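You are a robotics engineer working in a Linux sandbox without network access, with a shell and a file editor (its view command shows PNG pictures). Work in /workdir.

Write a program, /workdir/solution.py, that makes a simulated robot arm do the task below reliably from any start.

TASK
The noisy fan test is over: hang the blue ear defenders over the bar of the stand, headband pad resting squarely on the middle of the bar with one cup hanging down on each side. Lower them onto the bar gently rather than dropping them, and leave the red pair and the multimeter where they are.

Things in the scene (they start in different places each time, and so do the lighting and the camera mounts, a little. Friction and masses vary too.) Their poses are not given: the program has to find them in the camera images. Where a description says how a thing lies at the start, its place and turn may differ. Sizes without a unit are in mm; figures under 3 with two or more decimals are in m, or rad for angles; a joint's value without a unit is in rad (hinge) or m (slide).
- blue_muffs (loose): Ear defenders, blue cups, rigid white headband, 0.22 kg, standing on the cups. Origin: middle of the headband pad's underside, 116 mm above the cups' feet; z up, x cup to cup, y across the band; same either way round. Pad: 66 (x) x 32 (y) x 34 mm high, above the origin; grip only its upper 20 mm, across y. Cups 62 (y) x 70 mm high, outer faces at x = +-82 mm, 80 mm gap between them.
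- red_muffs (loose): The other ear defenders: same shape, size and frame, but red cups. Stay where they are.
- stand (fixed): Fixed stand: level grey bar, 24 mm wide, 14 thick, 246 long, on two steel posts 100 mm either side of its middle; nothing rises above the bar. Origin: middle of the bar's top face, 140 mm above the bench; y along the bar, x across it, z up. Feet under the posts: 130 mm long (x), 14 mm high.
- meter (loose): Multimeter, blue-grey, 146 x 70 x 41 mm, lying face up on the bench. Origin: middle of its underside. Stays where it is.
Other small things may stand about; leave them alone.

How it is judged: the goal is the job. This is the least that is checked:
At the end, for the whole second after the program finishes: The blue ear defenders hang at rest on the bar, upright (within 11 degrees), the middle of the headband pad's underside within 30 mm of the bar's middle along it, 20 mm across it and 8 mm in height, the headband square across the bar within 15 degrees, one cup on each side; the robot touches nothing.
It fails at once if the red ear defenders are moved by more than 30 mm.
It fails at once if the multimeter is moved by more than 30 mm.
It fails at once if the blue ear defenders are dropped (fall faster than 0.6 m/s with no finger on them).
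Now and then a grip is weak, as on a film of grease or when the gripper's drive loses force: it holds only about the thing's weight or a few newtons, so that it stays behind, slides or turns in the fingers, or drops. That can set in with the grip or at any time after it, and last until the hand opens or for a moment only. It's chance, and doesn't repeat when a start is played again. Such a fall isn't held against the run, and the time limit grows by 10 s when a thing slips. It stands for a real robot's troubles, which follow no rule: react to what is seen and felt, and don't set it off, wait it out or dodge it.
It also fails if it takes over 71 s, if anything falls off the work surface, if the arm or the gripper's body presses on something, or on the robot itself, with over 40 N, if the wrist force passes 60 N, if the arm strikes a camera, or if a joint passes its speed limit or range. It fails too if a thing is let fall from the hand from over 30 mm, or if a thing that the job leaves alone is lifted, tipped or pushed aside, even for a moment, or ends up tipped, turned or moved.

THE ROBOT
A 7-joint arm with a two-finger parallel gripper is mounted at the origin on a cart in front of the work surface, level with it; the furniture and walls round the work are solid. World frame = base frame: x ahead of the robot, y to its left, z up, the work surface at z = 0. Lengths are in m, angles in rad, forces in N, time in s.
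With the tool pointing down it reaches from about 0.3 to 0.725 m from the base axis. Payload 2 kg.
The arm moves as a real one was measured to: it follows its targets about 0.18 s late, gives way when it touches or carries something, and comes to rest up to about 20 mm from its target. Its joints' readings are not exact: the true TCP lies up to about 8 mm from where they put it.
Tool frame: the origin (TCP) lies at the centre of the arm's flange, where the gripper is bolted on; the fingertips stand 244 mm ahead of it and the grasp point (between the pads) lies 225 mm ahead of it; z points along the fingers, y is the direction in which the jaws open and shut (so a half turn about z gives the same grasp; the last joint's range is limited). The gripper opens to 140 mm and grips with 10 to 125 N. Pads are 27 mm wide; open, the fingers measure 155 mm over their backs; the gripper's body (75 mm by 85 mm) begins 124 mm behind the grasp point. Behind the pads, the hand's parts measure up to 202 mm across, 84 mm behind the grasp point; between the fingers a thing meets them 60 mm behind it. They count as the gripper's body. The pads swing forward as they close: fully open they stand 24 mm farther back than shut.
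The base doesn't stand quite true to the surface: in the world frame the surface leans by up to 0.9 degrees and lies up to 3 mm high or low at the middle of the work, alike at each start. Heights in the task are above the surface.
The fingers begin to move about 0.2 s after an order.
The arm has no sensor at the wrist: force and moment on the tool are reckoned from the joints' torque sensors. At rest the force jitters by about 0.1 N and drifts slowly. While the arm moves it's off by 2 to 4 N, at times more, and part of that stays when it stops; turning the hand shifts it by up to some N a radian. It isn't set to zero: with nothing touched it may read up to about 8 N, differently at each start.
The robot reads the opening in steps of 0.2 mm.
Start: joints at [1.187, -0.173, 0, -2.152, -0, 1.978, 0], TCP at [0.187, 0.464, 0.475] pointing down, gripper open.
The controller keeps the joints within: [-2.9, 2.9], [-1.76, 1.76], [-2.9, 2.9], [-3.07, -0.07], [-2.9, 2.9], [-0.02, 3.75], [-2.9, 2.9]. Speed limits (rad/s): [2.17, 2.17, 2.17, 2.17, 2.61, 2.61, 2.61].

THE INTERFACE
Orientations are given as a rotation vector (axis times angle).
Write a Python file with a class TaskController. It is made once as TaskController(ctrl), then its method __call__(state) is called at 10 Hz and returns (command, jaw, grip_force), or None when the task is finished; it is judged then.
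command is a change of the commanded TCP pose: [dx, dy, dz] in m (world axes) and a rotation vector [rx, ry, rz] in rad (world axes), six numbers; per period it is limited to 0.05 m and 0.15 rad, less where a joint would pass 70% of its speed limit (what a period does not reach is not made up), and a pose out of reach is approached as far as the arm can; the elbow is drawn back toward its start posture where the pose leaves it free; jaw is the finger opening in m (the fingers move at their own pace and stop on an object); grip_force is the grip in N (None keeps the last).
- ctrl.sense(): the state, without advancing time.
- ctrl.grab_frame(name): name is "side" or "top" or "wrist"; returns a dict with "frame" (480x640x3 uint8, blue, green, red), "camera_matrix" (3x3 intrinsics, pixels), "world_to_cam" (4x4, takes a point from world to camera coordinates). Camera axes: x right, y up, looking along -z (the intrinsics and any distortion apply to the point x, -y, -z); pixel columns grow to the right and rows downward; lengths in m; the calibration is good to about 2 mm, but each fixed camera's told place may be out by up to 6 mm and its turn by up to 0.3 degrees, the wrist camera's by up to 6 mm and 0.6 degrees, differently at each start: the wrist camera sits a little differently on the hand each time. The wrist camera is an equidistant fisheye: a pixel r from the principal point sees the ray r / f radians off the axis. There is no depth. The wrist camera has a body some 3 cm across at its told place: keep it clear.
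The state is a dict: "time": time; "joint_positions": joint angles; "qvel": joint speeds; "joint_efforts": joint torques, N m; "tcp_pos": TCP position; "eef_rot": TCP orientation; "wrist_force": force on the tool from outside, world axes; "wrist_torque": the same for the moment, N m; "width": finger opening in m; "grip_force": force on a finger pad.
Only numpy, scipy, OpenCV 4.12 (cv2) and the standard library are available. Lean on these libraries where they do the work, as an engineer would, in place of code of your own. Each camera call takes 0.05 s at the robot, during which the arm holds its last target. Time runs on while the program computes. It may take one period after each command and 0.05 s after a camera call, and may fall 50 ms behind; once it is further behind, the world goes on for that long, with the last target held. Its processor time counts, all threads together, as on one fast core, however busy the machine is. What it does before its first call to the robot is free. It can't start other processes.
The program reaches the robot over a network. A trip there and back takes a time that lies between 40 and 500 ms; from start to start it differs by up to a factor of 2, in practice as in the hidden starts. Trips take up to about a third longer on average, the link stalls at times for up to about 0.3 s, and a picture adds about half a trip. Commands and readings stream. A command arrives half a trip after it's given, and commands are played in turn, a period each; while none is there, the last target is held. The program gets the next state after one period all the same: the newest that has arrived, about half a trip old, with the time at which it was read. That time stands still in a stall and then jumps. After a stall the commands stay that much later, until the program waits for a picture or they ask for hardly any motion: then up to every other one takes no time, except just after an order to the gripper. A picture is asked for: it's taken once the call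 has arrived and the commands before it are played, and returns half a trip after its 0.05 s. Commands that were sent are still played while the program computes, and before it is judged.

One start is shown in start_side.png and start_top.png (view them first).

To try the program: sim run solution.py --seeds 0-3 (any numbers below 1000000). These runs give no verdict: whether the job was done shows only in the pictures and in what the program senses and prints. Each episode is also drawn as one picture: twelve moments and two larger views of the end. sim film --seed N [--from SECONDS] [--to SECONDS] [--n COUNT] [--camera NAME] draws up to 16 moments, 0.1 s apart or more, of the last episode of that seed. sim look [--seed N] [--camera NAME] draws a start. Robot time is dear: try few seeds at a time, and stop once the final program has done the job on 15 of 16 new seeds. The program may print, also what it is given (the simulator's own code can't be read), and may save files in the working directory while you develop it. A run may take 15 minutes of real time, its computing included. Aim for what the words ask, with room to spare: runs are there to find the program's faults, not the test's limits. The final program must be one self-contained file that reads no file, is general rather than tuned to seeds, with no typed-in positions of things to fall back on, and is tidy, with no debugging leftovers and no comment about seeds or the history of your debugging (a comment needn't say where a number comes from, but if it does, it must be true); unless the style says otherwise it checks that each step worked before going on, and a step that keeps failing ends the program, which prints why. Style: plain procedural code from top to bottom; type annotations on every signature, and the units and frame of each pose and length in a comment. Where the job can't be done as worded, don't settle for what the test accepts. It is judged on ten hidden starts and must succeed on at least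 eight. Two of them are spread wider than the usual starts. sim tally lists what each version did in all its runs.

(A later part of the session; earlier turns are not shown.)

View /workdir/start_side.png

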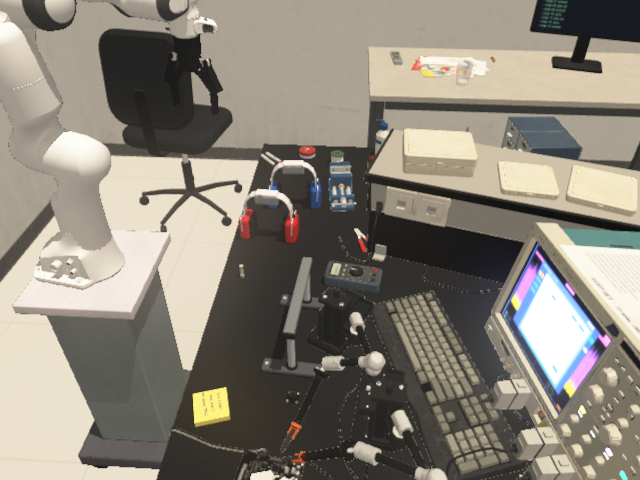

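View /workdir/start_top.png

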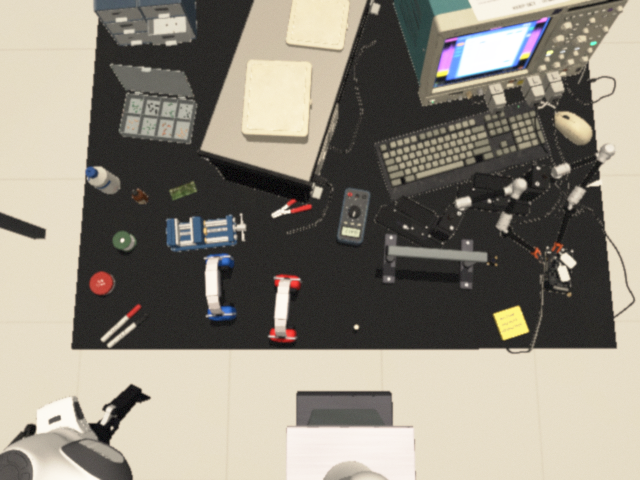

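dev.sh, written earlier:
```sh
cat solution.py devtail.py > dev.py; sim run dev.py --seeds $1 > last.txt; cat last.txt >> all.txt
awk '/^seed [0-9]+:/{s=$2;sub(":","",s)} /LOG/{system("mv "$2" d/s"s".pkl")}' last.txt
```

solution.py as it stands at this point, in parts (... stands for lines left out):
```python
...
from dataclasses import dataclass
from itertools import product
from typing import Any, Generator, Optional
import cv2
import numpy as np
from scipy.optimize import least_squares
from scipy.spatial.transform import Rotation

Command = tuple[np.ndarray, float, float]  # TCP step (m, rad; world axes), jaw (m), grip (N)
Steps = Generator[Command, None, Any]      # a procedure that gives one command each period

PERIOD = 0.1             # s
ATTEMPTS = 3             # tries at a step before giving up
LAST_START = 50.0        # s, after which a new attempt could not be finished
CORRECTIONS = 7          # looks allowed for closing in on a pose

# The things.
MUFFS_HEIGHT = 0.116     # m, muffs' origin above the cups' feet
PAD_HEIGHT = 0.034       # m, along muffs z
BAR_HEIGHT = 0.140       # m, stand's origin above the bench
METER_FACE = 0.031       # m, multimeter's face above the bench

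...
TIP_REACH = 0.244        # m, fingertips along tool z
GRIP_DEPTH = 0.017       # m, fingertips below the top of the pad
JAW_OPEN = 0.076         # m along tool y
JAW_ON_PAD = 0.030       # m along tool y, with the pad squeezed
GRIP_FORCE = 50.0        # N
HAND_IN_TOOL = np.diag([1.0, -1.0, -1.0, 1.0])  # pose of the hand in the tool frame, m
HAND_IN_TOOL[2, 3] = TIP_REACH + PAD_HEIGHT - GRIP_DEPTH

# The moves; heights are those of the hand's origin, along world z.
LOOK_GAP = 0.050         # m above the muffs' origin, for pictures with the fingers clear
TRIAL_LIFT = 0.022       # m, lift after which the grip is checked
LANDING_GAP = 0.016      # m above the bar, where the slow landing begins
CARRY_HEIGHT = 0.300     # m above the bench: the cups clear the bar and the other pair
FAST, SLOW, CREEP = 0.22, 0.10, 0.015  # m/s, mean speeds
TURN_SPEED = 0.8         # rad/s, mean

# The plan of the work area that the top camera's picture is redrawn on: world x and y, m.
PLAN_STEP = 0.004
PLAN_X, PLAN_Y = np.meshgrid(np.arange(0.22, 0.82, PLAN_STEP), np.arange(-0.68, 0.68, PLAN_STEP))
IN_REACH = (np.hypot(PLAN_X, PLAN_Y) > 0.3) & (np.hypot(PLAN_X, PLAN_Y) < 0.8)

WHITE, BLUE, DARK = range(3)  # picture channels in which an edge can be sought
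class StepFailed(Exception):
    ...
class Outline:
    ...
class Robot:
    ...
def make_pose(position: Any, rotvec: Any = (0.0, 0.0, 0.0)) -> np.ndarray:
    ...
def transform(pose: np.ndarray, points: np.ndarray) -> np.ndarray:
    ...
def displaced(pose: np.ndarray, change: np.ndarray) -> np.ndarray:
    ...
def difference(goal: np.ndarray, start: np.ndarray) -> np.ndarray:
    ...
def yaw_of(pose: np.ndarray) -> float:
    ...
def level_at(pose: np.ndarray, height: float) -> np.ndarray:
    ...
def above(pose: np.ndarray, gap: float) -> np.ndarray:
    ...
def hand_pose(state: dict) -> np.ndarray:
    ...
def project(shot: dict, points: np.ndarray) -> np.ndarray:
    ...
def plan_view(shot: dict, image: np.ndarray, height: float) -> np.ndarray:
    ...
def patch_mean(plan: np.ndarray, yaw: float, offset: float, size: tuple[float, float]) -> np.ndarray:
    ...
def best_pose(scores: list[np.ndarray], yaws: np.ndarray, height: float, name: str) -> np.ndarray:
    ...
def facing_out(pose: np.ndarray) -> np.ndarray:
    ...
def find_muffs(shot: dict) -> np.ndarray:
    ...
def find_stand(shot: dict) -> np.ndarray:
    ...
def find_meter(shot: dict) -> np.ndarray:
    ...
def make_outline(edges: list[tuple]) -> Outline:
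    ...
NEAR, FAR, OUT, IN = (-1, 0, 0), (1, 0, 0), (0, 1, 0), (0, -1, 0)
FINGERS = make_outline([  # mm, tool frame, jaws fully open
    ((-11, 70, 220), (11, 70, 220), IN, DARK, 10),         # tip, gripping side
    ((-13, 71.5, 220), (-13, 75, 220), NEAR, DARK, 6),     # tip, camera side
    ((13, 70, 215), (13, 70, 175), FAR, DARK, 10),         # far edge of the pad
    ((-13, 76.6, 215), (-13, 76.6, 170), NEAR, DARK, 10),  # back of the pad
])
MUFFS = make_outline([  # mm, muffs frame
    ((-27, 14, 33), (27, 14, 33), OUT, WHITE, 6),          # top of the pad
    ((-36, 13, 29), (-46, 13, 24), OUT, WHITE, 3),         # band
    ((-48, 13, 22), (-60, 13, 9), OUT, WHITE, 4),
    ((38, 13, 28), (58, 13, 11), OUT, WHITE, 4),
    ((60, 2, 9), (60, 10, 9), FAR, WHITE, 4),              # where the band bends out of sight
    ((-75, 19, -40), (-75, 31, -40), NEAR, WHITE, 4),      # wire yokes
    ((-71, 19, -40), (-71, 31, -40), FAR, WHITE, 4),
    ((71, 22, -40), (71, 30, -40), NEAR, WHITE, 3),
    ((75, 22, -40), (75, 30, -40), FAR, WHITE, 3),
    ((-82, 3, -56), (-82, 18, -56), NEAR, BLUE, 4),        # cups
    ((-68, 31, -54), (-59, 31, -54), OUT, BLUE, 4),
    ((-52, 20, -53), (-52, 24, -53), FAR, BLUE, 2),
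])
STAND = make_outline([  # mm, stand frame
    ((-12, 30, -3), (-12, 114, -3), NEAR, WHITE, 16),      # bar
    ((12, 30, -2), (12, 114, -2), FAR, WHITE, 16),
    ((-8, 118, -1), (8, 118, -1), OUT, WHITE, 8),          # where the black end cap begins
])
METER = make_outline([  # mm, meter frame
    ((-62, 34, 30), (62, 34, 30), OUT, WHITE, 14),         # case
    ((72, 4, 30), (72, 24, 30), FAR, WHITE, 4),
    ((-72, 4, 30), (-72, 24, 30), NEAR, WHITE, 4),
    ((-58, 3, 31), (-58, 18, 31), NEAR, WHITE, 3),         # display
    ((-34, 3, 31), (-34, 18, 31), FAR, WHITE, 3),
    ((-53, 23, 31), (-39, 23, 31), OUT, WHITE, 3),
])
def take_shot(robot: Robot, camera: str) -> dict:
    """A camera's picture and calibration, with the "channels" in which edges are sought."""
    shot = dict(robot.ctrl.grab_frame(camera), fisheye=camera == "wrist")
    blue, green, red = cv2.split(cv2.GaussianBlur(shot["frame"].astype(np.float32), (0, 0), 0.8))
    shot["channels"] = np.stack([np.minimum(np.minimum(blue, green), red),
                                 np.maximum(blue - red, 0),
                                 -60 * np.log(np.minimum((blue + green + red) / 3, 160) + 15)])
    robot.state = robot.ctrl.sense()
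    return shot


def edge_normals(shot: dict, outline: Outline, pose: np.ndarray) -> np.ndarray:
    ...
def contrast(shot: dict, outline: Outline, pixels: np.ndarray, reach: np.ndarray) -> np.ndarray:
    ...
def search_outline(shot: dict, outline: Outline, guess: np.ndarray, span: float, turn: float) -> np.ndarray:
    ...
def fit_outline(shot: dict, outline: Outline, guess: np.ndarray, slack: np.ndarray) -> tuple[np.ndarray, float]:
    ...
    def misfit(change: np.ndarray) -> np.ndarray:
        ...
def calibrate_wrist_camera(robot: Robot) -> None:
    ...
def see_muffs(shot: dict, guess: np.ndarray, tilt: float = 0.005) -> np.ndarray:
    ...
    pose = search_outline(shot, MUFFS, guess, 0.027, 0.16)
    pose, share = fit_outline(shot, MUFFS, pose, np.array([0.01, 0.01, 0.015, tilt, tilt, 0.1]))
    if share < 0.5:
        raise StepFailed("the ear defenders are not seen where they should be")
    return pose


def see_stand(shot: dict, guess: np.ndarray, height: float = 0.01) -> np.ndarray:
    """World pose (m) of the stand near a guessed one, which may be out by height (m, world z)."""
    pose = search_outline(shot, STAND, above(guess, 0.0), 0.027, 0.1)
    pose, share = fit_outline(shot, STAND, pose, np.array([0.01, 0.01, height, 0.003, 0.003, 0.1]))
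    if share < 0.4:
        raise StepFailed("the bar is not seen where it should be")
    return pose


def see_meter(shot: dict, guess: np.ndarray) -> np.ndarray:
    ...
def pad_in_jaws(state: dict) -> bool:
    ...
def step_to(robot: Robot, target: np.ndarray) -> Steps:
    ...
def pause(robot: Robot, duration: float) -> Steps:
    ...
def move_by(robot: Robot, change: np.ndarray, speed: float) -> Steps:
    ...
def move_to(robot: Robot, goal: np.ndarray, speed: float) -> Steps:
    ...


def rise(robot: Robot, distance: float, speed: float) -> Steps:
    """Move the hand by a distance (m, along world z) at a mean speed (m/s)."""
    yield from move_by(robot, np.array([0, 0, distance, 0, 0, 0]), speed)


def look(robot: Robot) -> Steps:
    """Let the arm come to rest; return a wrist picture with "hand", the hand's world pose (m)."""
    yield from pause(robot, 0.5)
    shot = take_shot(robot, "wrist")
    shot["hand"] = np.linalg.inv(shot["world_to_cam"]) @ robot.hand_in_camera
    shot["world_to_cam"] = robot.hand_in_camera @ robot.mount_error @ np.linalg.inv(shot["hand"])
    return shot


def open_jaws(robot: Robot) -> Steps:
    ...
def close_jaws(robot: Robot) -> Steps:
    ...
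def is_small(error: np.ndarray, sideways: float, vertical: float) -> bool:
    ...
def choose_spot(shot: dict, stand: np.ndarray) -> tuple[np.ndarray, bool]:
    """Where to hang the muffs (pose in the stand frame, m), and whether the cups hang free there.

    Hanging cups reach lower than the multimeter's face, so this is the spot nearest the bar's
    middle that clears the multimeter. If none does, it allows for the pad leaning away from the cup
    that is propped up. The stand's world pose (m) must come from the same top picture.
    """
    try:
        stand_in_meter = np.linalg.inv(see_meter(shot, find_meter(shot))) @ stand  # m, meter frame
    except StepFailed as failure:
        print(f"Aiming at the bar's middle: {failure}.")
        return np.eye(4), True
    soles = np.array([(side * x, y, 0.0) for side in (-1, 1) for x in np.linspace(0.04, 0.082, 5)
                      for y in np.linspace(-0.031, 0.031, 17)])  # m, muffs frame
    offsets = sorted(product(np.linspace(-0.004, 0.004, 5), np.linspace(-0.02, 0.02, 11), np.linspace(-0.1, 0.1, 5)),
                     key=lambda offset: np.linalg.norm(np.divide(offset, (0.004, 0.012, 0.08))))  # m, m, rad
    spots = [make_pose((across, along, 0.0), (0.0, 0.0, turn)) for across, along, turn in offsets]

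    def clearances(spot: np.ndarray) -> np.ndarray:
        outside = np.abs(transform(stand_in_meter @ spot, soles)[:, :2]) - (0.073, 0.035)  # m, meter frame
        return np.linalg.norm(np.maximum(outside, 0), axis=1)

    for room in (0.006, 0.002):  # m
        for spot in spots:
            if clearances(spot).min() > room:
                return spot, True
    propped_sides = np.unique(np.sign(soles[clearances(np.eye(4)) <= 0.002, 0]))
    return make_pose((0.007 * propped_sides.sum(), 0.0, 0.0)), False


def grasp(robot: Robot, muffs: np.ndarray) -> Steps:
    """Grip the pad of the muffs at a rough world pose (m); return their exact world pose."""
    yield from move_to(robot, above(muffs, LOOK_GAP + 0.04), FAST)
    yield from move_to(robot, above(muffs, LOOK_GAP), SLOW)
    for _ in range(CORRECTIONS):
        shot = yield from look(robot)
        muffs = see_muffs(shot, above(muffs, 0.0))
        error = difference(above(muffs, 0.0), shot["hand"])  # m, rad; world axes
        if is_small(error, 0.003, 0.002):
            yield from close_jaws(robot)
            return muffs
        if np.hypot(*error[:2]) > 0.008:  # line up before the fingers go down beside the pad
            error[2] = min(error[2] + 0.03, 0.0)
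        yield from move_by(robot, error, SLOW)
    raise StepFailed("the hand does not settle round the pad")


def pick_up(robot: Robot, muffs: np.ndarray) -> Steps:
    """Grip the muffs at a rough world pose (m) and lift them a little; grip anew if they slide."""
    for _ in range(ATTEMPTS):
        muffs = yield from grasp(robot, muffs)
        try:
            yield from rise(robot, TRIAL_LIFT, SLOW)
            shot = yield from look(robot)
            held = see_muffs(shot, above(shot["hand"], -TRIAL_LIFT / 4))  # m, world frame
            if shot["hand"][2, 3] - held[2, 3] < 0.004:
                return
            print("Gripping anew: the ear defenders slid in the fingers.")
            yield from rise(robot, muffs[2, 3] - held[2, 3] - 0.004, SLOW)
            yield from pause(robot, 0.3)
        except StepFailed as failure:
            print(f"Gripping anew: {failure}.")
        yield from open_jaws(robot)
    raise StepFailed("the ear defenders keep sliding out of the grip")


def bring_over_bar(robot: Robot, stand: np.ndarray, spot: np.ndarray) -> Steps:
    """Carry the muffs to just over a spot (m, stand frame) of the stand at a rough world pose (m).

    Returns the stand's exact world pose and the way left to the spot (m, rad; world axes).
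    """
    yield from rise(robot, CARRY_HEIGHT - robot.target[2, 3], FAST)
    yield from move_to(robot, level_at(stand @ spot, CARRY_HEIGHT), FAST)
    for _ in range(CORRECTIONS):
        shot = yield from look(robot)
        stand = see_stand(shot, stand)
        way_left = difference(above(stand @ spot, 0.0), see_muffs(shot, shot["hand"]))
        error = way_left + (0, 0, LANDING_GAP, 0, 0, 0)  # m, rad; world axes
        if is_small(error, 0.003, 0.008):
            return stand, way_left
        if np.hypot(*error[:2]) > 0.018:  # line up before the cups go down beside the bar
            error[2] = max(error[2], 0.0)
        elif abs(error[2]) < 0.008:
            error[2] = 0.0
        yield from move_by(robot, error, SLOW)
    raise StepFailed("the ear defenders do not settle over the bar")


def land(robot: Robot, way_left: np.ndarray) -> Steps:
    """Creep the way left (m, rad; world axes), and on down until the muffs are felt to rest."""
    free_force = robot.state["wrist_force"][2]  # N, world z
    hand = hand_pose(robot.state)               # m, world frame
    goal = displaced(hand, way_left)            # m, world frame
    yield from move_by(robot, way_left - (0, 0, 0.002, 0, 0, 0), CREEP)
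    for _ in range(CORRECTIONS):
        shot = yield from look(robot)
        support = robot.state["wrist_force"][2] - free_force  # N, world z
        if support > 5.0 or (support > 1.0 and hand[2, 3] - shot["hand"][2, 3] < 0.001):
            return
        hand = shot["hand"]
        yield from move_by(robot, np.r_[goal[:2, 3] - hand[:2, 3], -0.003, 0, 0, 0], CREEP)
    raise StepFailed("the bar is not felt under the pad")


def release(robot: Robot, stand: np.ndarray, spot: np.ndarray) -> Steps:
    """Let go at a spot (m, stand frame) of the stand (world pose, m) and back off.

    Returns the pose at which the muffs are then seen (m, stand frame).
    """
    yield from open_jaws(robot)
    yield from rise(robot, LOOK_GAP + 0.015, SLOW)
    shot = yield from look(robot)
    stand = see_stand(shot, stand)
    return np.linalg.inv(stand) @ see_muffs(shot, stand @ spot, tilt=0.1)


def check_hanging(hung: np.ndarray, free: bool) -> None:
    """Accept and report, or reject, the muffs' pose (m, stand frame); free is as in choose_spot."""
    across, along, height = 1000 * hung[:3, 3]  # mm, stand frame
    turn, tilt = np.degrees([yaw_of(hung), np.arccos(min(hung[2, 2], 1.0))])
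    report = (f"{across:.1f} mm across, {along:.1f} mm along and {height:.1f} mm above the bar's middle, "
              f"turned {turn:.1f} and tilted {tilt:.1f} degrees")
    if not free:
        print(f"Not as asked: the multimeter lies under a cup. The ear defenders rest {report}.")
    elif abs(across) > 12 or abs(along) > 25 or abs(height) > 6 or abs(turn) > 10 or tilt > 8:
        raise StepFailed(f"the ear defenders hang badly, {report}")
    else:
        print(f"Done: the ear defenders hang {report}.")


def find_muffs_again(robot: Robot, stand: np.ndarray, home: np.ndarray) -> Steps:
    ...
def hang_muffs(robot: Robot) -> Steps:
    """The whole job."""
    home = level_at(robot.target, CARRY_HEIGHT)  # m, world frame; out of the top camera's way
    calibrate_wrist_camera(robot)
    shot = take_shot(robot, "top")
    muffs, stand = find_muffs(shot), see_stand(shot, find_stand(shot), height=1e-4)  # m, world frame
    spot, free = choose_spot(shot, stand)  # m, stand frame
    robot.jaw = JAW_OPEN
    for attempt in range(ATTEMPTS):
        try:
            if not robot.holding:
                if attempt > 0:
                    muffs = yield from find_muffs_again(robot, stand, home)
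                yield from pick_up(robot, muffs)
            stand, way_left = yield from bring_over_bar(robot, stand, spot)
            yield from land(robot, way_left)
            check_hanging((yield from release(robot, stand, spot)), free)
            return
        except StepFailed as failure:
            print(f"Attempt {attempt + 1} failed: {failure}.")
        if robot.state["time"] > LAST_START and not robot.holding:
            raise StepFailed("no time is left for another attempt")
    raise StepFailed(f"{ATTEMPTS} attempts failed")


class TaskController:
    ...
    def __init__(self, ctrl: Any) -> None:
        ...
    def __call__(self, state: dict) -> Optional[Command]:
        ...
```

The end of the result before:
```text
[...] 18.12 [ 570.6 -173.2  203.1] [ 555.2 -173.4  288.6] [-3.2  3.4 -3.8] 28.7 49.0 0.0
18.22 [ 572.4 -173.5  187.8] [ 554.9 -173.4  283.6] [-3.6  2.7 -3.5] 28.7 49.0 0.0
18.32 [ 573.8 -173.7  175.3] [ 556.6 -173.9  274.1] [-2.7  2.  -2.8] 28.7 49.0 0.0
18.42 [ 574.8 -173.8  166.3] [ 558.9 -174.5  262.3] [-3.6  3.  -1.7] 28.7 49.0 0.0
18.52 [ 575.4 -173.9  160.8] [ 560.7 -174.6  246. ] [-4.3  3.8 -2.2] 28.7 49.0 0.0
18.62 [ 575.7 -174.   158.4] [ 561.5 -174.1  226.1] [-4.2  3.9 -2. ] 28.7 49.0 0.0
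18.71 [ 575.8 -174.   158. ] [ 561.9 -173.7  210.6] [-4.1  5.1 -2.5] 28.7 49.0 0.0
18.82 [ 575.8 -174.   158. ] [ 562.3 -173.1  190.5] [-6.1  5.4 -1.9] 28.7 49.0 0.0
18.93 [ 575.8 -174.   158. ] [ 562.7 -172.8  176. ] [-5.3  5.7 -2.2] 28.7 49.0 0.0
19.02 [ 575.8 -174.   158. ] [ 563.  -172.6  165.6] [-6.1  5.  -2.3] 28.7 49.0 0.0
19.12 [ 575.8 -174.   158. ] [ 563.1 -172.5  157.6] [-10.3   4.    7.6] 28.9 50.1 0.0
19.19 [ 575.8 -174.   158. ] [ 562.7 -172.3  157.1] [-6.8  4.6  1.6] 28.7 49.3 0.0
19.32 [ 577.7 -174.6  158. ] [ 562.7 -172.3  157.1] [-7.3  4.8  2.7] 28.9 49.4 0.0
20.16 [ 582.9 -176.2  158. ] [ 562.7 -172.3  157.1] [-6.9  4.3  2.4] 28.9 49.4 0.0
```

```bash
cd /workdir; cat > h.py <<'E'
from solution import *
import pickle,sys
np.set_printoptions(precision=2,suppress=True,floatmode='fixed')
for s in sys.argv[1:]:
    L,F,FIT=pickle.load(open(f'd/s{s}.pkl','rb'));print('seed',s)
    i0=[r[0] for r in FIT if r[1]=='STAND'][1];b=None
    for f in F[i0:i0+9]:
        l=[l for l in L if l['time']>=f['t']][0];H=hand_pose(l);w=np.r_[l['wrist_force'],l['wrist_torque']]
        if b is None:b=w
        d=w-b;p=transform(H,np.array([0,0,-.116]));R=H[:3,:3].T
        print(f"{l['time']:.1f} z {H[2,3]*1e3:.0f}",R@d[:3],R@d[3:],R@(d[3:]+np.cross(l['tcp_pos']-p,d[:3])))
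E
python3 h.py 5 7 9 11 12 13
```

```text
seed 5
19.1 z 296 [0.00 0.00 0.00] [0.00 0.00 0.00] [0.00 0.00 0.00]
22.1 z 147 [ 1.71 -0.20  2.06] [ 0.24 -0.36 -0.14] [ 0.32  0.28 -0.14]
23.9 z 148 [ 0.41 -0.88  0.07] [-0.20 -0.03  0.11] [0.13 0.13 0.11]
26.5 z 132 [ 0.09 -0.22  2.10] [ 0.08  0.07 -0.03] [ 0.16  0.11 -0.03]
28.1 z 131 [-0.09 -0.01  4.04] [ 0.15  0.28 -0.01] [ 0.15  0.25 -0.01]
Traceback (most recent call last):
  File "/workdir/h.py", line 8, in <module>
    l=[l for l in L if l['time']>=f['t']][0];H=hand_pose(l);w=np.r_[l['wrist_force'],l['wrist_torque']]
      ~~~~~~~~~~~~~~~~~~~~~~~~~~~~~~~~~~~^^^
IndexError: list index out of range
```

```bash
cd /workdir; sed -i "s/l=\[l for l in L if l\['time'\]>=f\['t'\]\]\[0\]/l=([l for l in L if l['time']>=f['t']]+[L[-1]])[0]/" h.py; python3 h.py 6 7 9 11 12 13
```

```text
seed 6
20.0 z 296 [0.00 0.00 0.00] [0.00 0.00 0.00] [0.00 0.00 0.00]
23.0 z 147 [-2.68  0.38 -0.56] [ 0.15  0.34 -0.39] [ 0.01 -0.67 -0.39]
24.7 z 148 [-2.39 -1.23 -1.65] [ 0.05  0.23 -0.17] [ 0.51 -0.67 -0.17]
27.2 z 131 [-1.92 -0.98  0.11] [-0.04  0.32 -0.10] [ 0.33 -0.40 -0.10]
28.7 z 131 [-2.69 -0.85  2.56] [ 0.07  0.59 -0.11] [ 0.39 -0.43 -0.11]
30.8 z 180 [-0.95 -0.22  1.76] [ 0.13  0.11 -0.10] [ 0.21 -0.24 -0.10]
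seed 7
20.2 z 294 [0.00 0.00 0.00] [0.00 0.00 0.00] [0.00 0.00 0.00]
22.0 z 293 [-2.17 -0.79  1.75] [0.03 0.21 0.05] [ 0.33 -0.61  0.05]
24.9 z 151 [-0.57 -0.63  0.71] [-0.04  0.07 -0.00] [ 0.20 -0.15 -0.00]
26.6 z 147 [-0.56 -1.13  1.08] [-0.10  0.04 -0.02] [ 0.33 -0.17 -0.02]
28.3 z 147 [ 0.24 -1.83  0.51] [-0.19  0.01 -0.10] [ 0.50  0.11 -0.10]
30.8 z 135 [-1.08 -0.78  1.76] [-0.01  0.11  0.03] [ 0.28 -0.29  0.03]
32.4 z 133 [-2.10 -0.41  3.06] [0.04 0.29 0.06] [ 0.20 -0.51  0.06]
34.0 z 133 [-2.26 -0.47  4.26] [0.08 0.39 0.06] [ 0.25 -0.46  0.06]
36.1 z 183 [-0.67 -0.85  3.28] [-0.06  0.18 -0.02] [ 0.26 -0.07 -0.02]
seed 9
16.6 z 293 [0.00 0.00 0.00] [0.00 0.00 0.00] [0.00 0.00 0.00]
19.3 z 150 [-0.09  0.02  0.74] [0.07 0.01 0.02] [ 0.06 -0.03  0.02]
20.9 z 149 [-1.27  0.39  0.17] [ 0.06 -0.02  0.07] [-0.08 -0.50  0.07]
22.5 z 148 [-1.60  1.51 -0.52] [-0.04 -0.07  0.01] [-0.61 -0.68  0.01]
24.8 z 134 [-1.20 -0.24  0.65] [0.09 0.02 0.10] [ 0.18 -0.44  0.10]
26.2 z 134 [-1.43  0.05  1.89] [0.12 0.11 0.10] [ 0.10 -0.43  0.10]
28.2 z 195 [-1.26 -0.21  2.94] [ 0.00 -0.02  0.09] [ 0.08 -0.49  0.09]
seed 11
17.4 z 292 [0.00 0.00 0.00] [0.00 0.00 0.00] [0.00 0.00 0.00]
20.2 z 157 [-3.14 -0.27  6.91] [ 0.01  1.19 -0.15] [ 0.11  0.00 -0.15]
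21.6 z 157 [-6.99 -0.77  8.05] [-0.20  2.50 -0.22] [ 0.09 -0.14 -0.22]
23.2 z 157 [-9.47 -1.36  9.54] [-0.41  3.66 -0.35] [ 0.10  0.09 -0.35]
24.7 z 157 [-12.45  -1.96  10.74] [-0.49  4.80 -0.42] [ 0.25  0.11 -0.42]
26.2 z 157 [-15.53  -2.50  12.48] [-0.23  6.00 -0.61] [ 0.71  0.14 -0.61]
27.7 z 157 [-18.51  -2.23  14.48] [-0.07  7.27 -0.67] [ 0.78  0.29 -0.67]
31.1 z 290 [ 0.67 -0.33  1.52] [ 0.04 -0.15 -0.05] [ 0.17  0.11 -0.05]
33.0 z 292 [ 0.26 -0.73  1.15] [ 0.00 -0.14 -0.06] [ 0.28 -0.04 -0.06]
seed 12
16.7 z 292 [0.00 0.00 0.00] [0.00 0.00 0.00] [0.00 0.00 0.00]
19.6 z 152 [ 2.04 -0.92  1.11] [ 0.46  0.40 -0.48] [ 0.81  1.17 -0.48]
21.3 z 153 [ 2.15 -0.11 -0.36] [ 0.07  0.56 -0.48] [ 0.11  1.37 -0.48]
22.9 z 151 [ 2.38  0.10 -0.07] [ 0.00  0.57 -0.47] [-0.03  1.47 -0.47]
24.5 z 151 [ 2.58  0.81 -1.05] [-0.33  0.72 -0.46] [-0.63  1.69 -0.46]
27.0 z 141 [0.07 1.58 2.74] [-0.31  0.48 -0.11] [-0.91  0.51 -0.11]
28.7 z 141 [-0.42  1.27  4.77] [-0.36  0.64 -0.10] [-0.84  0.48 -0.10]
30.8 z 188 [0.27 0.48 2.32] [-0.37  0.25 -0.09] [-0.55  0.35 -0.09]
seed 13
16.6 z 291 [0.00 0.00 0.00] [0.00 0.00 0.00] [0.00 0.00 0.00]
19.4 z 153 [-0.94  0.23  1.32] [ 0.06  0.19 -0.02] [-0.03 -0.16 -0.02]
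21.5 z 144 [-0.49 -1.03  7.80] [-0.03  0.49  0.10] [0.36 0.30 0.10]
23.7 z 201 [-0.42 -0.60  3.15] [0.07 0.10 0.12] [ 0.29 -0.06  0.12]
```

```bash
cd /workdir; cat > ed5.py <<'E'
exec(open('edlib.py').read())
rep("FAST, SLOW, CREEP = 0.22, 0.10, 0.015  # m/s, mean speeds\nTURN_SPEED = 0.8         # rad/s, mean\n",
'''FAST, SLOW, FEEL, CREEP = 0.22, 0.10, 0.028, 0.015  # m/s, mean speeds
TURN_SPEED = 0.7         # rad/s, mean
BLOCKED_FORCE = 6.0      # N, change of the wrist force that means the muffs have met something

# Where to try the pad if a cup meets something on the way down: (x, y) in m, stand frame.
OTHER_SPOTS = [(across, along) for across in (-0.009, -0.016, 0.009) for along in (0.021, -0.021)]
''')
rep("LAST_START = 50.0        # s, after which a new attempt could not be finished\n","LAST_START = 50.0        # s, after which a new attempt could not be finished\nLAST_SPOT = 55.0         # s, after which no other spot on the bar is tried\n")
rep('''def see_stand(''','''def see_held_muffs(shot: dict) -> np.ndarray:
    """World pose (m) of the muffs in the hand, where they may have slid or swung about the pads."""
    pivot = make_pose((0.0, 0.0, PAD_HEIGHT - GRIP_DEPTH / 2))  # m, hand frame
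    best, best_share = shot["hand"], 0.0
    for swing in (0.0, 0.12, -0.12, 0.24, -0.24, 0.36, -0.36):  # rad about hand y
        guess = shot["hand"] @ pivot @ make_pose((0.0, 0.0, -0.003), (0.0, swing, 0.0)) @ np.linalg.inv(pivot)
        pose, share = fit_outline(shot, MUFFS, search_outline(shot, MUFFS, guess, 0.018, 0.0),
                                  np.array([0.01, 0.01, 0.015, 0.005, 0.005, 0.1]))
        if share > best_share:
            best, best_share = pose, share
        if share > 0.75:
            break
    if best_share < 0.5:
        raise StepFailed("the ear defenders are not seen in the hand")
    return best


def see_stand(''')
rep('''def look(robot''','''def is_blocked(robot: Robot, free_force: np.ndarray) -> bool:
    """Whether the wrist force is well away from its reading in free air (N, world axes)."""
    return bool(np.linalg.norm(robot.state["wrist_force"] - free_force) > BLOCKED_FORCE)


def feel_by(robot: Robot, change: np.ndarray, free_force: np.ndarray) -> Steps:
    """Slowly shift (m) and turn (rad) the hand in world axes; stop as soon as it is blocked."""
    start = robot.target
    duration = max(np.linalg.norm(change[:3]) / FEEL, 3 * np.linalg.norm(change[3:]) / TURN_SPEED, PERIOD)
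    for share in np.linspace(0, 1, int(np.ceil(duration / PERIOD)) + 1)[1:]:
        yield from step_to(robot, displaced(start, change * share))
        if is_blocked(robot, free_force):
            return


def look(robot''')
between("def pick_up(","    for _ in range(ATTEMPTS)",'''def pick_up(robot: Robot, muffs: np.ndarray) -> Steps:
    """Grip the muffs at a rough world pose (m) and lift them a little; grip anew if they slide.

    Returns the exact world pose they were lifted from.
    """
''')
rep('''< 0.004:
                return
''','''< 0.004:
                return muffs
''')
between("def bring_over_bar","def land(",'''def lower_at(robot: Robot, shot: dict, stand: np.ndarray, spot: np.ndarray, free_force: np.ndarray) -> Steps:
    """Lower the muffs onto a spot (m, stand frame) of the stand (world pose, m), given a fresh shot.

    Returns the gap (m, world z) that is left under the pad when something stops them.
    """
    for _ in range(CORRECTIONS):
        stand = see_stand(shot, stand)
        way_left = difference(above(stand @ spot, 0.0), see_held_muffs(shot))  # m, rad; world axes
        error = way_left + (0, 0, LANDING_GAP, 0, 0, 0)
        if is_blocked(robot, free_force):
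            return max(-way_left[2], LANDING_GAP)
        if is_small(error, 0.003, 0.008):
            shot = yield from land(robot, way_left)
            return see_held_muffs(shot)[2, 3] - see_stand(shot, stand)[2, 3]
        if np.hypot(*error[:2]) > 0.008:  # line up before going down
            yield from feel_by(robot, error * (1, 1, 0, 1, 1, 1), free_force)
            error *= (0, 0, 1, 0, 0, 0)
        if abs(error[2]) < 0.008:
            error[2] = 0.0
        yield from feel_by(robot, error, free_force)
        shot = yield from look(robot)
    raise StepFailed("the ear defenders do not settle over the bar")


def set_on_bar(robot: Robot, stand: np.ndarray, first_spot: np.ndarray) -> Steps:
    """Carry the muffs to the stand (world pose, m) and set them on it, at first_spot if they fit.

    Returns the spot used (m, stand frame), or None if all are blocked, and the gap as in lower_at.
    """
    yield from rise(robot, CARRY_HEIGHT - robot.target[2, 3], FAST)
    yield from move_to(robot, level_at(stand @ first_spot, CARRY_HEIGHT), FAST)
    shot = yield from look(robot)
    stand = see_stand(shot, stand)
    free_force = robot.state["wrist_force"]        # N, world axes
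    lead = difference(robot.target, shot["hand"])  # m, rad; world axes; in free air
    for spot in [first_spot] + [make_pose((across, along, 0.0)) for across, along in OTHER_SPOTS]:
        gap = yield from lower_at(robot, shot, stand, spot, free_force)
        if gap < 0.009:
            return spot, gap
        print(f"Backing off: a cup has met something with the pad {1000 * gap:.0f} mm above the bar.")
        yield from move_to(robot, displaced(hand_pose(robot.state), lead + (0, 0, 0.018, 0, 0, 0)), SLOW)
        if robot.state["time"] > LAST_SPOT:
            break
        shot = yield from look(robot)
    return None, gap


def put_back(robot: Robot, origin: np.ndarray) -> Steps:
    """Set the muffs down at the world pose (m) they were lifted from."""
    yield from rise(robot, CARRY_HEIGHT - robot.target[2, 3], SLOW)
    yield from move_to(robot, level_at(origin, CARRY_HEIGHT), FAST)
    yield from move_to(robot, above(origin, LANDING_GAP + 0.01), FAST)
    shot = yield from look(robot)
    yield from land(robot, difference(origin, see_held_muffs(shot)))
    yield from open_jaws(robot)
    yield from rise(robot, LOOK_GAP, SLOW)


''')
# move land() ahead of its users
i=s.index("def land(");j=s.index("def release(");land=s[i:j];s=s[:i]+s[j:]
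land=land.replace("            return\n","            return shot\n").replace('until the muffs are felt to rest."""','until the muffs are felt to rest.\n\n    Returns the last wrist picture.\n    """').replace("the bar is not felt under the pad","nothing is felt under the ear defenders")
rep("def lower_at(",land+"def lower_at(")
between("def check_hanging","    across, along",'''def check_hanging(hung: np.ndarray, free: bool) -> None:
    """Report the muffs' pose (m, stand frame); reject a bad one if they had room to hang free."""
''')
rep("the multimeter lies under a cup. The","something is in the way of a cup. The")
between("                yield from pick_up(robot, muffs)\n","            return\n",'''                muffs = yield from pick_up(robot, muffs)
            used, gap = yield from set_on_bar(robot, stand, spot)
            if used is None:
                print("The job cannot be done: a cup has no room beside the bar's middle. Putting them back.")
                yield from put_back(robot, muffs)
            else:
                hung = yield from release(robot, stand, used)  # m, stand frame
                check_hanging(hung, free and used is spot and gap < 0.003)
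''')
open('solution.py','w').write(s)
E
python3 ed5.py; bash dev.sh 18; cut -c1-170 last.txt;  grep -q Traceback last.txt || { bash dev.sh 11,17,23,29; grep -v -e 'STAND' -e LOG -e drawn -e 'w 76' -e 'w 140' last.txt | cut -c1-190; }
```

```text
seed 18: ran (70.94 s, 3.48 s of it while the program computed)
  peaks (forces smoothed over 0.04 s; joint_speed as a share of its limit): {'wrist_N': 12.19, 'joint_speed': 0.41}
  printed:
      0.5 FINGERS w [186.8 467.8 479.6] inhand [3.7 1.9 6. ] [ 0.   0.  -0.5] sh 0.96 F [-1.5 -1.6  0.1] w 140.0 g 0
      1.1 STAND w [ 559.5 -151.7  140. ] inhand [ 559.5 -151.7  140. ] [  0.    0.  -16.9] sh 0.94 F [-1.7 -1.7  0.1] w 140.0 g 0
      1.1 METER w [613.9  33.8  -0. ] inhand [613.9  33.8  -0. ] [-0.   0.  -9.9] sh 0.98 F [-1.7 -1.7  0.1] w 140.0 g 0
      7.2 MUFFS w [524.3 171.1 113.9] inhand [ 10.2   5.  -49.8] [2.3 0.9 0.3] sh 0.90 F [ 2.3 -1.4  2. ] w 76.0 g 0
      9.0 MUFFS w [524.2 171.1 114.5] inhand [  1.1  -0.1 -31. ] [0.9 0.9 1.9] sh 0.93 F [ 3.1 -1.1  1.5] w 76.0 g 0
      10.7 MUFFS w [524.1 171.2 114.6] inhand [-0.1 -0.2  1.4] [0.8 0.9 0.1] sh 0.96 F [ 2.4 -0.8  1.5] w 76.0 g 0
      13.4 MUFFS w [527.7 173.3 126.1] inhand [ 0.4 -0.1  1. ] [0.6 1.1 0.2] sh 0.84 F [ 3.  -2.5 -2.3] w 28.9 g 49
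      17.6 STAND w [ 561.8 -166.5  133.9] inhand [  10.   -16.4 -156.7] [-0.   0.1  3. ] sh 0.90 F [ 2.3 -0.9 -1.7] w 28.9 g 49
      17.6 STAND w [ 561.7 -166.5  133.9] inhand [  10.   -16.4 -156.7] [-0.   0.1  3. ] sh 0.90 F [ 2.3 -0.9 -1.7] w 28.9 g 49
      17.6 MUFFS w [ 556.8 -147.8  291.7] inhand [-0.1  0.   1.1] [0.4 0.6 0. ] sh 0.81 F [ 2.3 -0.9 -1.7] w 28.9 g 49
      24.7 STAND w [ 561.6 -164.5  134.8] inhand [  2.1  -0.9 -18.9] [-0.2 -0.6  0.3] sh 0.75 F [ 1.7 -1.5 -2.2] w 28.9 g 49
      24.7 MUFFS w [ 559.9 -163.2  155. ] inhand [-0.2  0.   1.3] [0.3 0.7 0.1] sh 0.82 F [ 1.7 -1.5 -2.2] w 28.9 g 49
      27.4 MUFFS w [ 561.9 -164.   151.9] inhand [-0.   0.1  1.1] [0.4 0.2 0. ] sh 0.83 F [-3.4  0.1 11.5] w 28.9 g 50
      27.4 STAND w [ 561.8 -164.7  134.6] inhand [ -0.2  -0.5 -16.3] [ 0.2  0.8 -0.2] sh 0.62 F [-3.4  0.1 11.5] w 28.9 g 50
    Backing off: a cup has met something with the pad 17 mm above the bar.
      29.3 STAND w [ 561.6 -165.   134.8] inhand [ -2.1  -0.9 -31.2] [ 0.2  0.5 -0.2] sh 0.78 F [ 0.8 -1.8 -4.6] w 28.9 g 49
      29.3 MUFFS w [ 563.8 -164.5  167.2] inhand [0.2 0.  1.1] [0.5 1.2 0.1] sh 0.82 F [ 0.8 -1.8 -4.6] w 28.9 g 49
      31.9 STAND w [ 562.4 -164.6  134.9] inhand [ 11.6 -18.8 -20.4] [-0.   0.  -1.7] sh 0.65 F [ 1.6 -3.3 -1.2] w 28.9 g 49
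      31.9 MUFFS w [ 554.2 -143.4  158.1] inhand [-1.1  0.1  2.8] [0.4 0.6 0. ] sh 0.81 F [ 1.6 -3.3 -1.2] w 28.9 g 49
      33.5 STAND w [ 562.2 -164.6  135. ] inhand [  8.  -23.2 -21.2] [0.1 0.6 0.5] sh 0.62 F [ 0.4 -1.9 -1.6] w 28.9 g 49
      33.5 MUFFS w [ 560.1 -140.   157.1] inhand [-0.   0.   1.1] [0.3 0.6 0. ] sh 0.83 F [ 0.4 -1.9 -1.6] w 28.9 g 49
      36.5 MUFFS w [ 563.  -142.3  150.8] inhand [ 0.5 -0.   1.2] [0.2 0.  0.1] sh 0.88 F [-2.6 -1.  10.6] w 28.9 g 50
      36.5 STAND w [ 562.7 -164.8  134.8] inhand [  5.4 -21.8 -15.1] [ 0.4  1.5 -0.2] sh 0.57 F [-2.6 -1.  10.6] w 28.9 g 50
    Backing off: a cup has met something with the pad 16 mm above the bar.
      38.3 STAND w [ 562.2 -165.1  134.9] inhand [  1.8 -22.  -30.5] [0.4 1.4 0.2] sh 0.69 F [-0.4 -2.3 -2.8] w 28.9 g 49
      38.3 MUFFS w [ 565.6 -143.   166.2] inhand [0.3 0.  0.9] [0.5 0.9 0.2] sh 0.82 F [-0.4 -2.3 -2.8] w 28.9 g 49
      41.8 STAND w [ 561.1 -164.1  134.5] inhand [ 12.4  21.4 -22.9] [ 0.6 -0.  -0.2] sh 0.54 F [ 2.6 -1.7 -3.5] w 28.9 g 49
      41.8 MUFFS w [ 543.2 -181.3  159.7] inhand [-0.6  0.   2. ] [0.3 0.6 0.1] sh 0.89 F [ 2.6 -1.7 -3.5] w 28.9 g 49
      43.4 STAND w [ 560.9 -164.1  134.5] inhand [  8.8  23.1 -16.8] [ 0.6  0.5 -0. ] sh 0.59 F [ 1.  -0.8 -1.9] w 28.9 g 49
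      43.4 MUFFS w [ 546.4 -183.9  152.6] inhand [-0.1  0.   1.1] [0.5 0.2 0.1] sh 0.84 F [ 1.  -0.8 -1.9] w 28.9 g 49
      46.0 MUFFS w [ 548.7 -185.   150.7] inhand [0.7 0.  1.1] [0.7 0.2 0.3] sh 0.87 F [-2.9  0.7  9.4] w 28.9 g 50
      46.0 STAND w [ 560.9 -164.   134.3] inhand [  6.9  23.6 -15.2] [0.6 0.9 0. ] sh 0.55 F [-2.9  0.7  9.4] w 28.9 g 50
    Backing off: a cup has met something with the pad 16 mm above the bar.
      47.9 STAND w [ 560.7 -164.5  134.6] inhand [  4.   23.4 -30.3] [ 0.6  0.7 -0. ] sh 0.60 F [ 0.6 -0.5 -4.1] w 28.9 g 49
      47.9 MUFFS w [ 550.8 -185.7  166. ] inhand [0.2 0.  0.9] [0.4 0.8 0.1] sh 0.83 F [ 0.6 -0.5 -4.1] w 28.9 g 49
      51.4 STAND w [ 562.3 -164.2  134.8] inhand [ 20.6 -16.8 -20.3] [ 0.4 -0.4 -1.4] sh 0.61 F [ 3.  -1.4  0.7] w 28.9 g 49
      51.4 MUFFS w [ 545.7 -143.   156.6] inhand [-0.5 -0.   1.5] [0.2 0.2 0. ] sh 0.83 F [ 3.  -1.4  0.7] w 28.9 g 49
      53.0 STAND w [ 563.1 -164.7  134.7] inhand [ 17.3 -21.4 -21.7] [ 0.4  0.2 -0.5] sh 0.59 F [ 1.1 -1.8 -1.7] w 28.9 g 49
      53.0 MUFFS w [ 551.7 -139.6  157.1] inhand [0.2 0.  0.9] [0.4 0.8 0.1] sh 0.83 F [ 1.1 -1.8 -1.7] w 28.9 g 49
      55.9 MUFFS w [ 557.9 -140.5  150. ] inhand [ 0.7 -0.1  1.1] [0.2 0.  0.1] sh 0.83 F [-2.5 -0.8  9.4] w 28.9 g 50
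      55.9 STAND w [ 562.3 -164.5  134.7] inhand [ 10.6 -22.1 -14.7] [0.3 1.6 0.6] sh 0.61 F [-2.5 -0.8  9.4] w 28.9 g 50
    Backing off: a cup has met something with the pad 15 mm above the bar.
    The job cannot be done: a cup has no room beside the bar's middle. Putting them back.
      61.9 MUFFS w [518.5 169.6 134.3] inhand [-0.1 -0.1  1.2] [0.4 0.4 0.1] sh 0.92 F [ 1.6 -0.8 -1.3] w 28.9 g 49
    LOG /workdir/d/r_8328913684.pkl
    LOG /workdir/d/r_8329054383.pkl
seed 18 drawn, picture: /workdir/pics/film_25_18.png
1 run
seed 11: stopped at 71.00 s: out of time (71.0 s, 3.35 s of it while the program computed)
  peaks (forces smoothed over 0.04 s; joint_speed as a share of its limit): {'wrist_N': 11.5, 'joint_speed': 0.38}
  printed:
      12.4 MUFFS w [471.3 121.9 124.6] inhand [ 0.1  0.  -1.5] [0.7 0.2 0.3] sh 0.93 F [-0.9  0.  -3.4] w 28.7 g 49
      17.5 MUFFS w [ 555.3 -173.5  290.8] inhand [-0.   0.3 -1.3] [0.7 0.2 0.2] sh 0.90 F [-4.9  3.5 -4.7] w 28.7 g 49
      21.2 MUFFS w [ 575.2 -176.3  264.1] inhand [ 0.7  0.1 -2. ] [ 0.4 -0.9  0.1] sh 0.91 F [-6.9  3.7  7.8] w 28.7 g 50
    Backing off: a cup has met something with the pad 132 mm above the bar.
      23.0 MUFFS w [ 574.9 -175.6  282.6] inhand [ 0.2  0.1 -1.9] [0.5 0.1 0.2] sh 0.88 F [-2.   3.4 -3.4] w 28.7 g 49
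      29.8 MUFFS w [ 567.7 -153.9  153.9] inhand [ 0.3  0.1 -2. ] [0.5 0.1 0.2] sh 0.83 F [-5.5  2.8 -0.1] w 28.7 g 49
      31.2 MUFFS w [ 573.8 -152.6  152.8] inhand [ 0.3  0.1 -2. ] [0.5 0.1 0.2] sh 0.83 F [-4.9  3.5 -0.5] w 28.7 g 49
      33.9 MUFFS w [ 574.6 -152.5  150.9] inhand [ 1.1  0.1 -2. ] [0.4 0.  0.2] sh 0.82 F [-7.   4.5 11.1] w 28.7 g 50
    Backing off: a cup has met something with the pad 18 mm above the bar.
      35.6 MUFFS w [ 577.2 -153.2  166.4] inhand [ 0.2  0.1 -1.9] [0.4 0.1 0.2] sh 0.92 F [-3.7  5.1 -2.8] w 28.7 g 49
      38.4 MUFFS w [ 572.6 -163.   167. ] inhand [ 0.3  0.5 -1.8] [1.1 0.3 0.9] sh 0.89 F [-0.9 12.2 -2.2] w 28.7 g 49
    Backing off: a cup has met something with the pad 34 mm above the bar.
      40.1 MUFFS w [ 576.  -162.6  182.4] inhand [ 0.2  0.3 -1.7] [0.7 0.3 0.3] sh 0.93 F [-4.4  4.1 -4. ] w 28.7 g 49
      43.2 MUFFS w [ 559.  -144.4  156.7] inhand [ 0.2  0.3 -1.6] [0.8 0.3 0.3] sh 0.92 F [-2.3  3.1 -1.6] w 28.7 g 49
      45.0 MUFFS w [ 564.7 -150.3  157.1] inhand [ 0.2  0.3 -1.7] [0.8 0.2 0.3] sh 0.92 F [-3.9  4.2 -2.7] w 28.7 g 49
      48.0 MUFFS w [ 570.  -151.6  150.2] inhand [ 1.2  0.2 -2. ] [0.7 0.1 0.3] sh 0.91 F [-6.6  3.7  9.5] w 28.7 g 50
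    Backing off: a cup has met something with the pad 17 mm above the bar.
      49.8 MUFFS w [ 572.6 -152.   165.8] inhand [ 0.2  0.2 -1.9] [0.6 0.2 0.3] sh 0.92 F [-2.9  4.1 -3.8] w 28.7 g 49
      52.5 MUFFS w [ 567.9 -161.5  166.7] inhand [ 0.4  0.6 -1.8] [1.2 0.3 1. ] sh 0.88 F [-1.1 11.2 -3.7] w 28.7 g 50
    Backing off: a cup has met something with the pad 33 mm above the bar.
      54.4 MUFFS w [ 567.5 -160.9  180.9] inhand [-0.2  0.3 -1.4] [0.8 0.3 0.2] sh 0.82 F [-5.5  4.6 -5.4] w 28.7 g 49
      57.6 MUFFS w [ 587.1 -151.9  157.6] inhand [ 0.2  0.3 -1.6] [0.7 0.3 0.2] sh 0.93 F [-4.4  2.7 -1.7] w 28.7 g 49
      59.2 MUFFS w [ 587.3 -155.8  153.8] inhand [-0.   0.3 -1.3] [0.7 0.2 0.2] sh 0.93 F [-5.5  4.1  3.3] w 28.7 g 50
    Backing off: a cup has met something with the pad 21 mm above the bar.
    The job cannot be done: a cup has no room beside the bar's middle. Putting them back.
      66.0 MUFFS w [458.  121.8 132.3] inhand [-0.   0.1 -1.5] [0.8 0.1 0.3] sh 0.93 F [-0.7 -0.3 -1.8] w 28.7 g 49
seed 17: ran (44.65 s, 2.76 s of it while the program computed)
  peaks (forces smoothed over 0.04 s; joint_speed as a share of its limit): {'wrist_N': 13.47, 'joint_speed': 0.25}
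  printed:
      13.3 MUFFS w [540.3 115.2 125.7] inhand [-0.8 -0.1  0.3] [0.5 0.7 0.2] sh 0.92 F [ 4.1 -1.8 -4.2] w 28.9 g 49
      17.5 MUFFS w [ 528.4 -186.7  291.2] inhand [-1.2 -0.1  0.2] [0.4 0.1 0.1] sh 0.90 F [ 5.  -0.  -3.5] w 28.9 g 49
      24.9 MUFFS w [ 539.6 -202.8  153.9] inhand [-1.2  0.   0.7] [0.4 0.1 0.2] sh 0.91 F [ 4.9 -1.1  0.7] w 28.9 g 49
      27.7 MUFFS w [ 539.4 -203.2  150.5] inhand [-0.2  0.2  0.3] [1.  0.  0.4] sh 0.92 F [ 1.2 -0.5 12.7] w 28.9 g 50
    Backing off: a cup has met something with the pad 17 mm above the bar.
      29.7 MUFFS w [ 540.4 -204.1  165.8] inhand [-1.3 -0.   0.3] [0.4 0.1 0.2] sh 0.91 F [ 6.6 -1.  -3.9] w 28.9 g 49
      32.5 MUFFS w [ 529.3 -183.   155.7] inhand [-1.3 -0.   0.6] [0.4 0.1 0.2] sh 0.91 F [ 5.2 -1.8 -3.1] w 28.9 g 49
      34.0 MUFFS w [ 535.8 -180.9  154.1] inhand [-1.3 -0.   0.5] [0.4 0.1 0.1] sh 0.91 F [ 5.1 -2.9 -2.6] w 28.9 g 49
      40.0 MUFFS w [ 532.5 -180.5  133.6] inhand [-1.3 -0.   0.5] [0.4 0.1 0.2] sh 0.91 F [ 3.6 -0.6  0.6] w 28.9 g 49
    Not as asked: something is in the way of a cup. The ear defenders rest -10.4 mm across, 21.6 mm along and -0.4 mm above the bar's middle, turned -0.2 and tilted 0.7 degrees.
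seed 23: stopped at 71.00 s: out of time (71.0 s, 3.34 s of it while the program computed)
  peaks (forces smoothed over 0.04 s; joint_speed as a share of its limit): {'wrist_N': 12.07, 'joint_speed': 0.4}
  printed:
      13.2 MUFFS w [424.1 382.9 129.5] inhand [ 0.3 -0.2  0.6] [0.2 0.7 0.1] sh 0.86 F [-3.3  4.6 -4.2] w 28.9 g 49
      18.5 MUFFS w [ 569.  -148.6  291.5] inhand [-0.4 -0.1  0.9] [-0.  -0.   0.1] sh 0.86 F [-7.3 -4.4 -2.5] w 28.9 g 49
      25.6 MUFFS w [ 577.8 -146.8  154.9] inhand [-0.4 -0.1  1.2] [-0.   0.   0.1] sh 0.90 F [-6.2 -4.  -0.2] w 28.9 g 49
      28.5 MUFFS w [ 584.5 -147.9  151.1] inhand [ 0.2 -0.1  0.1] [-0.2 -0.1  0.1] sh 0.88 F [-10.8  -2.4  10.8] w 28.9 g 50
    Backing off: a cup has met something with the pad 16 mm above the bar.
      30.5 MUFFS w [ 587.1 -147.8  167.6] inhand [-0.4 -0.1  1. ] [-0.  -0.   0.1] sh 0.84 F [-7.1 -3.4 -3.9] w 28.9 g 49
      33.4 MUFFS w [ 571.7 -124.7  156.2] inhand [-0.4 -0.1  1. ] [-0.   0.   0.1] sh 0.84 F [-8.  -4.8 -2.5] w 28.9 g 49
      35.0 MUFFS w [ 578.1 -124.5  154.1] inhand [-0.4 -0.   1.1] [-0.  -0.   0.1] sh 0.84 F [-8.5 -4.5 -2.7] w 28.9 g 49
      36.5 MUFFS w [ 575.4 -126.8  153.9] inhand [-0.4 -0.1  1.1] [-0.  -0.   0.1] sh 0.84 F [-7.  -5.  -4.2] w 28.9 g 49
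      39.3 MUFFS w [ 576.3 -126.9  150.8] inhand [ 0.2 -0.2  0.3] [-0.2 -0.1  0.1] sh 0.89 F [-9.4 -4.5  6.2] w 28.9 g 50
    Backing off: a cup has met something with the pad 16 mm above the bar.
      41.3 MUFFS w [ 579.2 -127.5  167.2] inhand [-0.4 -0.1  1. ] [-0.  -0.   0.1] sh 0.84 F [-6.6 -4.3 -3.9] w 28.9 g 49
      44.9 MUFFS w [ 561.1 -164.6  158.2] inhand [-0.4 -0.1  1. ] [-0.  -0.   0.1] sh 0.84 F [-7.4 -5.6 -1.9] w 28.9 g 49
      46.4 MUFFS w [ 561.9 -168.7  157.3] inhand [-0.6 -0.1  1.1] [-0.  -0.   0.1] sh 0.81 F [-7.6 -4.8 -2.8] w 28.9 g 49
      49.4 MUFFS w [ 560.7 -168.4  152. ] inhand [-0.  -0.1  0.6] [-0.  -0.1  0.1] sh 0.89 F [-10.5  -4.1  11.3] w 28.9 g 50
    Backing off: a cup has met something with the pad 17 mm above the bar.
      51.4 MUFFS w [ 561.7 -168.3  167.3] inhand [-0.6 -0.1  1.1] [-0.  -0.   0.1] sh 0.81 F [-5.6 -3.9 -4.7] w 28.9 g 49
      55.0 MUFFS w [ 564.7 -125.1  157.7] inhand [-0.4 -0.1  1. ] [-0.  -0.   0.1] sh 0.84 F [-5.4 -3.6 -3.5] w 28.9 g 49
      56.7 MUFFS w [ 570.5 -123.4  156.7] inhand [-0.4 -0.1  1. ] [-0.   0.   0.1] sh 0.84 F [-6.4 -4.2 -4.2] w 28.9 g 49
      59.7 MUFFS w [ 573.  -123.7  150.9] inhand [ 0.4 -0.2  0.8] [-0.2 -0.1  0.1] sh 0.86 F [-9.6 -3.2  8. ] w 28.9 g 50
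    Backing off: a cup has met something with the pad 16 mm above the bar.
    The job cannot be done: a cup has no room beside the bar's middle. Putting them back.
      66.9 MUFFS w [414.1 379.6 136.9] inhand [-0.1 -0.3  0.5] [ 0.  -0.   0.2] sh 0.89 F [-4.6  4.3 -2.3] w 28.9 g 49
seed 29: ran (35.85 s, 2.46 s of it while the program computed)
  peaks (forces smoothed over 0.04 s; joint_speed as a share of its limit): {'wrist_N': 4.33, 'joint_speed': 0.26}
  printed:
      13.3 MUFFS w [456.3 392.3 128.8] inhand [ 0.  -0.3 -1.1] [0.1 0.3 0.1] sh 0.89 F [-0.3 -3.4 -2.7] w 28.9 g 49
      18.0 MUFFS w [453.5 -46.9 294.7] inhand [-0.1 -0.3 -1.2] [ 0.  0. -0.] sh 0.89 F [-0.3 -4.8 -2.4] w 28.9 g 49
      25.1 MUFFS w [456.2 -57.3 151.9] inhand [-0.2 -0.3 -1.1] [ 0.  0. -0.] sh 0.90 F [-1.8 -5.2 -1.7] w 28.9 g 49
      26.9 MUFFS w [458.7 -52.4 150.7] inhand [-0.2 -0.3 -1. ] [0.1 0.1 0. ] sh 0.88 F [-2.1 -5.9 -1. ] w 28.9 g 49
      31.0 MUFFS w [464.3 -53.2 134.6] inhand [-0.3 -0.2 -0.9] [0.1 0.1 0.1] sh 0.87 F [-1.6 -2.5  3.5] w 28.9 g 49
    Done: the ear defenders hang 3.1 mm across, 0.1 mm along and -1.9 mm above the bar's middle, turned -0.0 and tilted 0.6 degrees.
4 run
```

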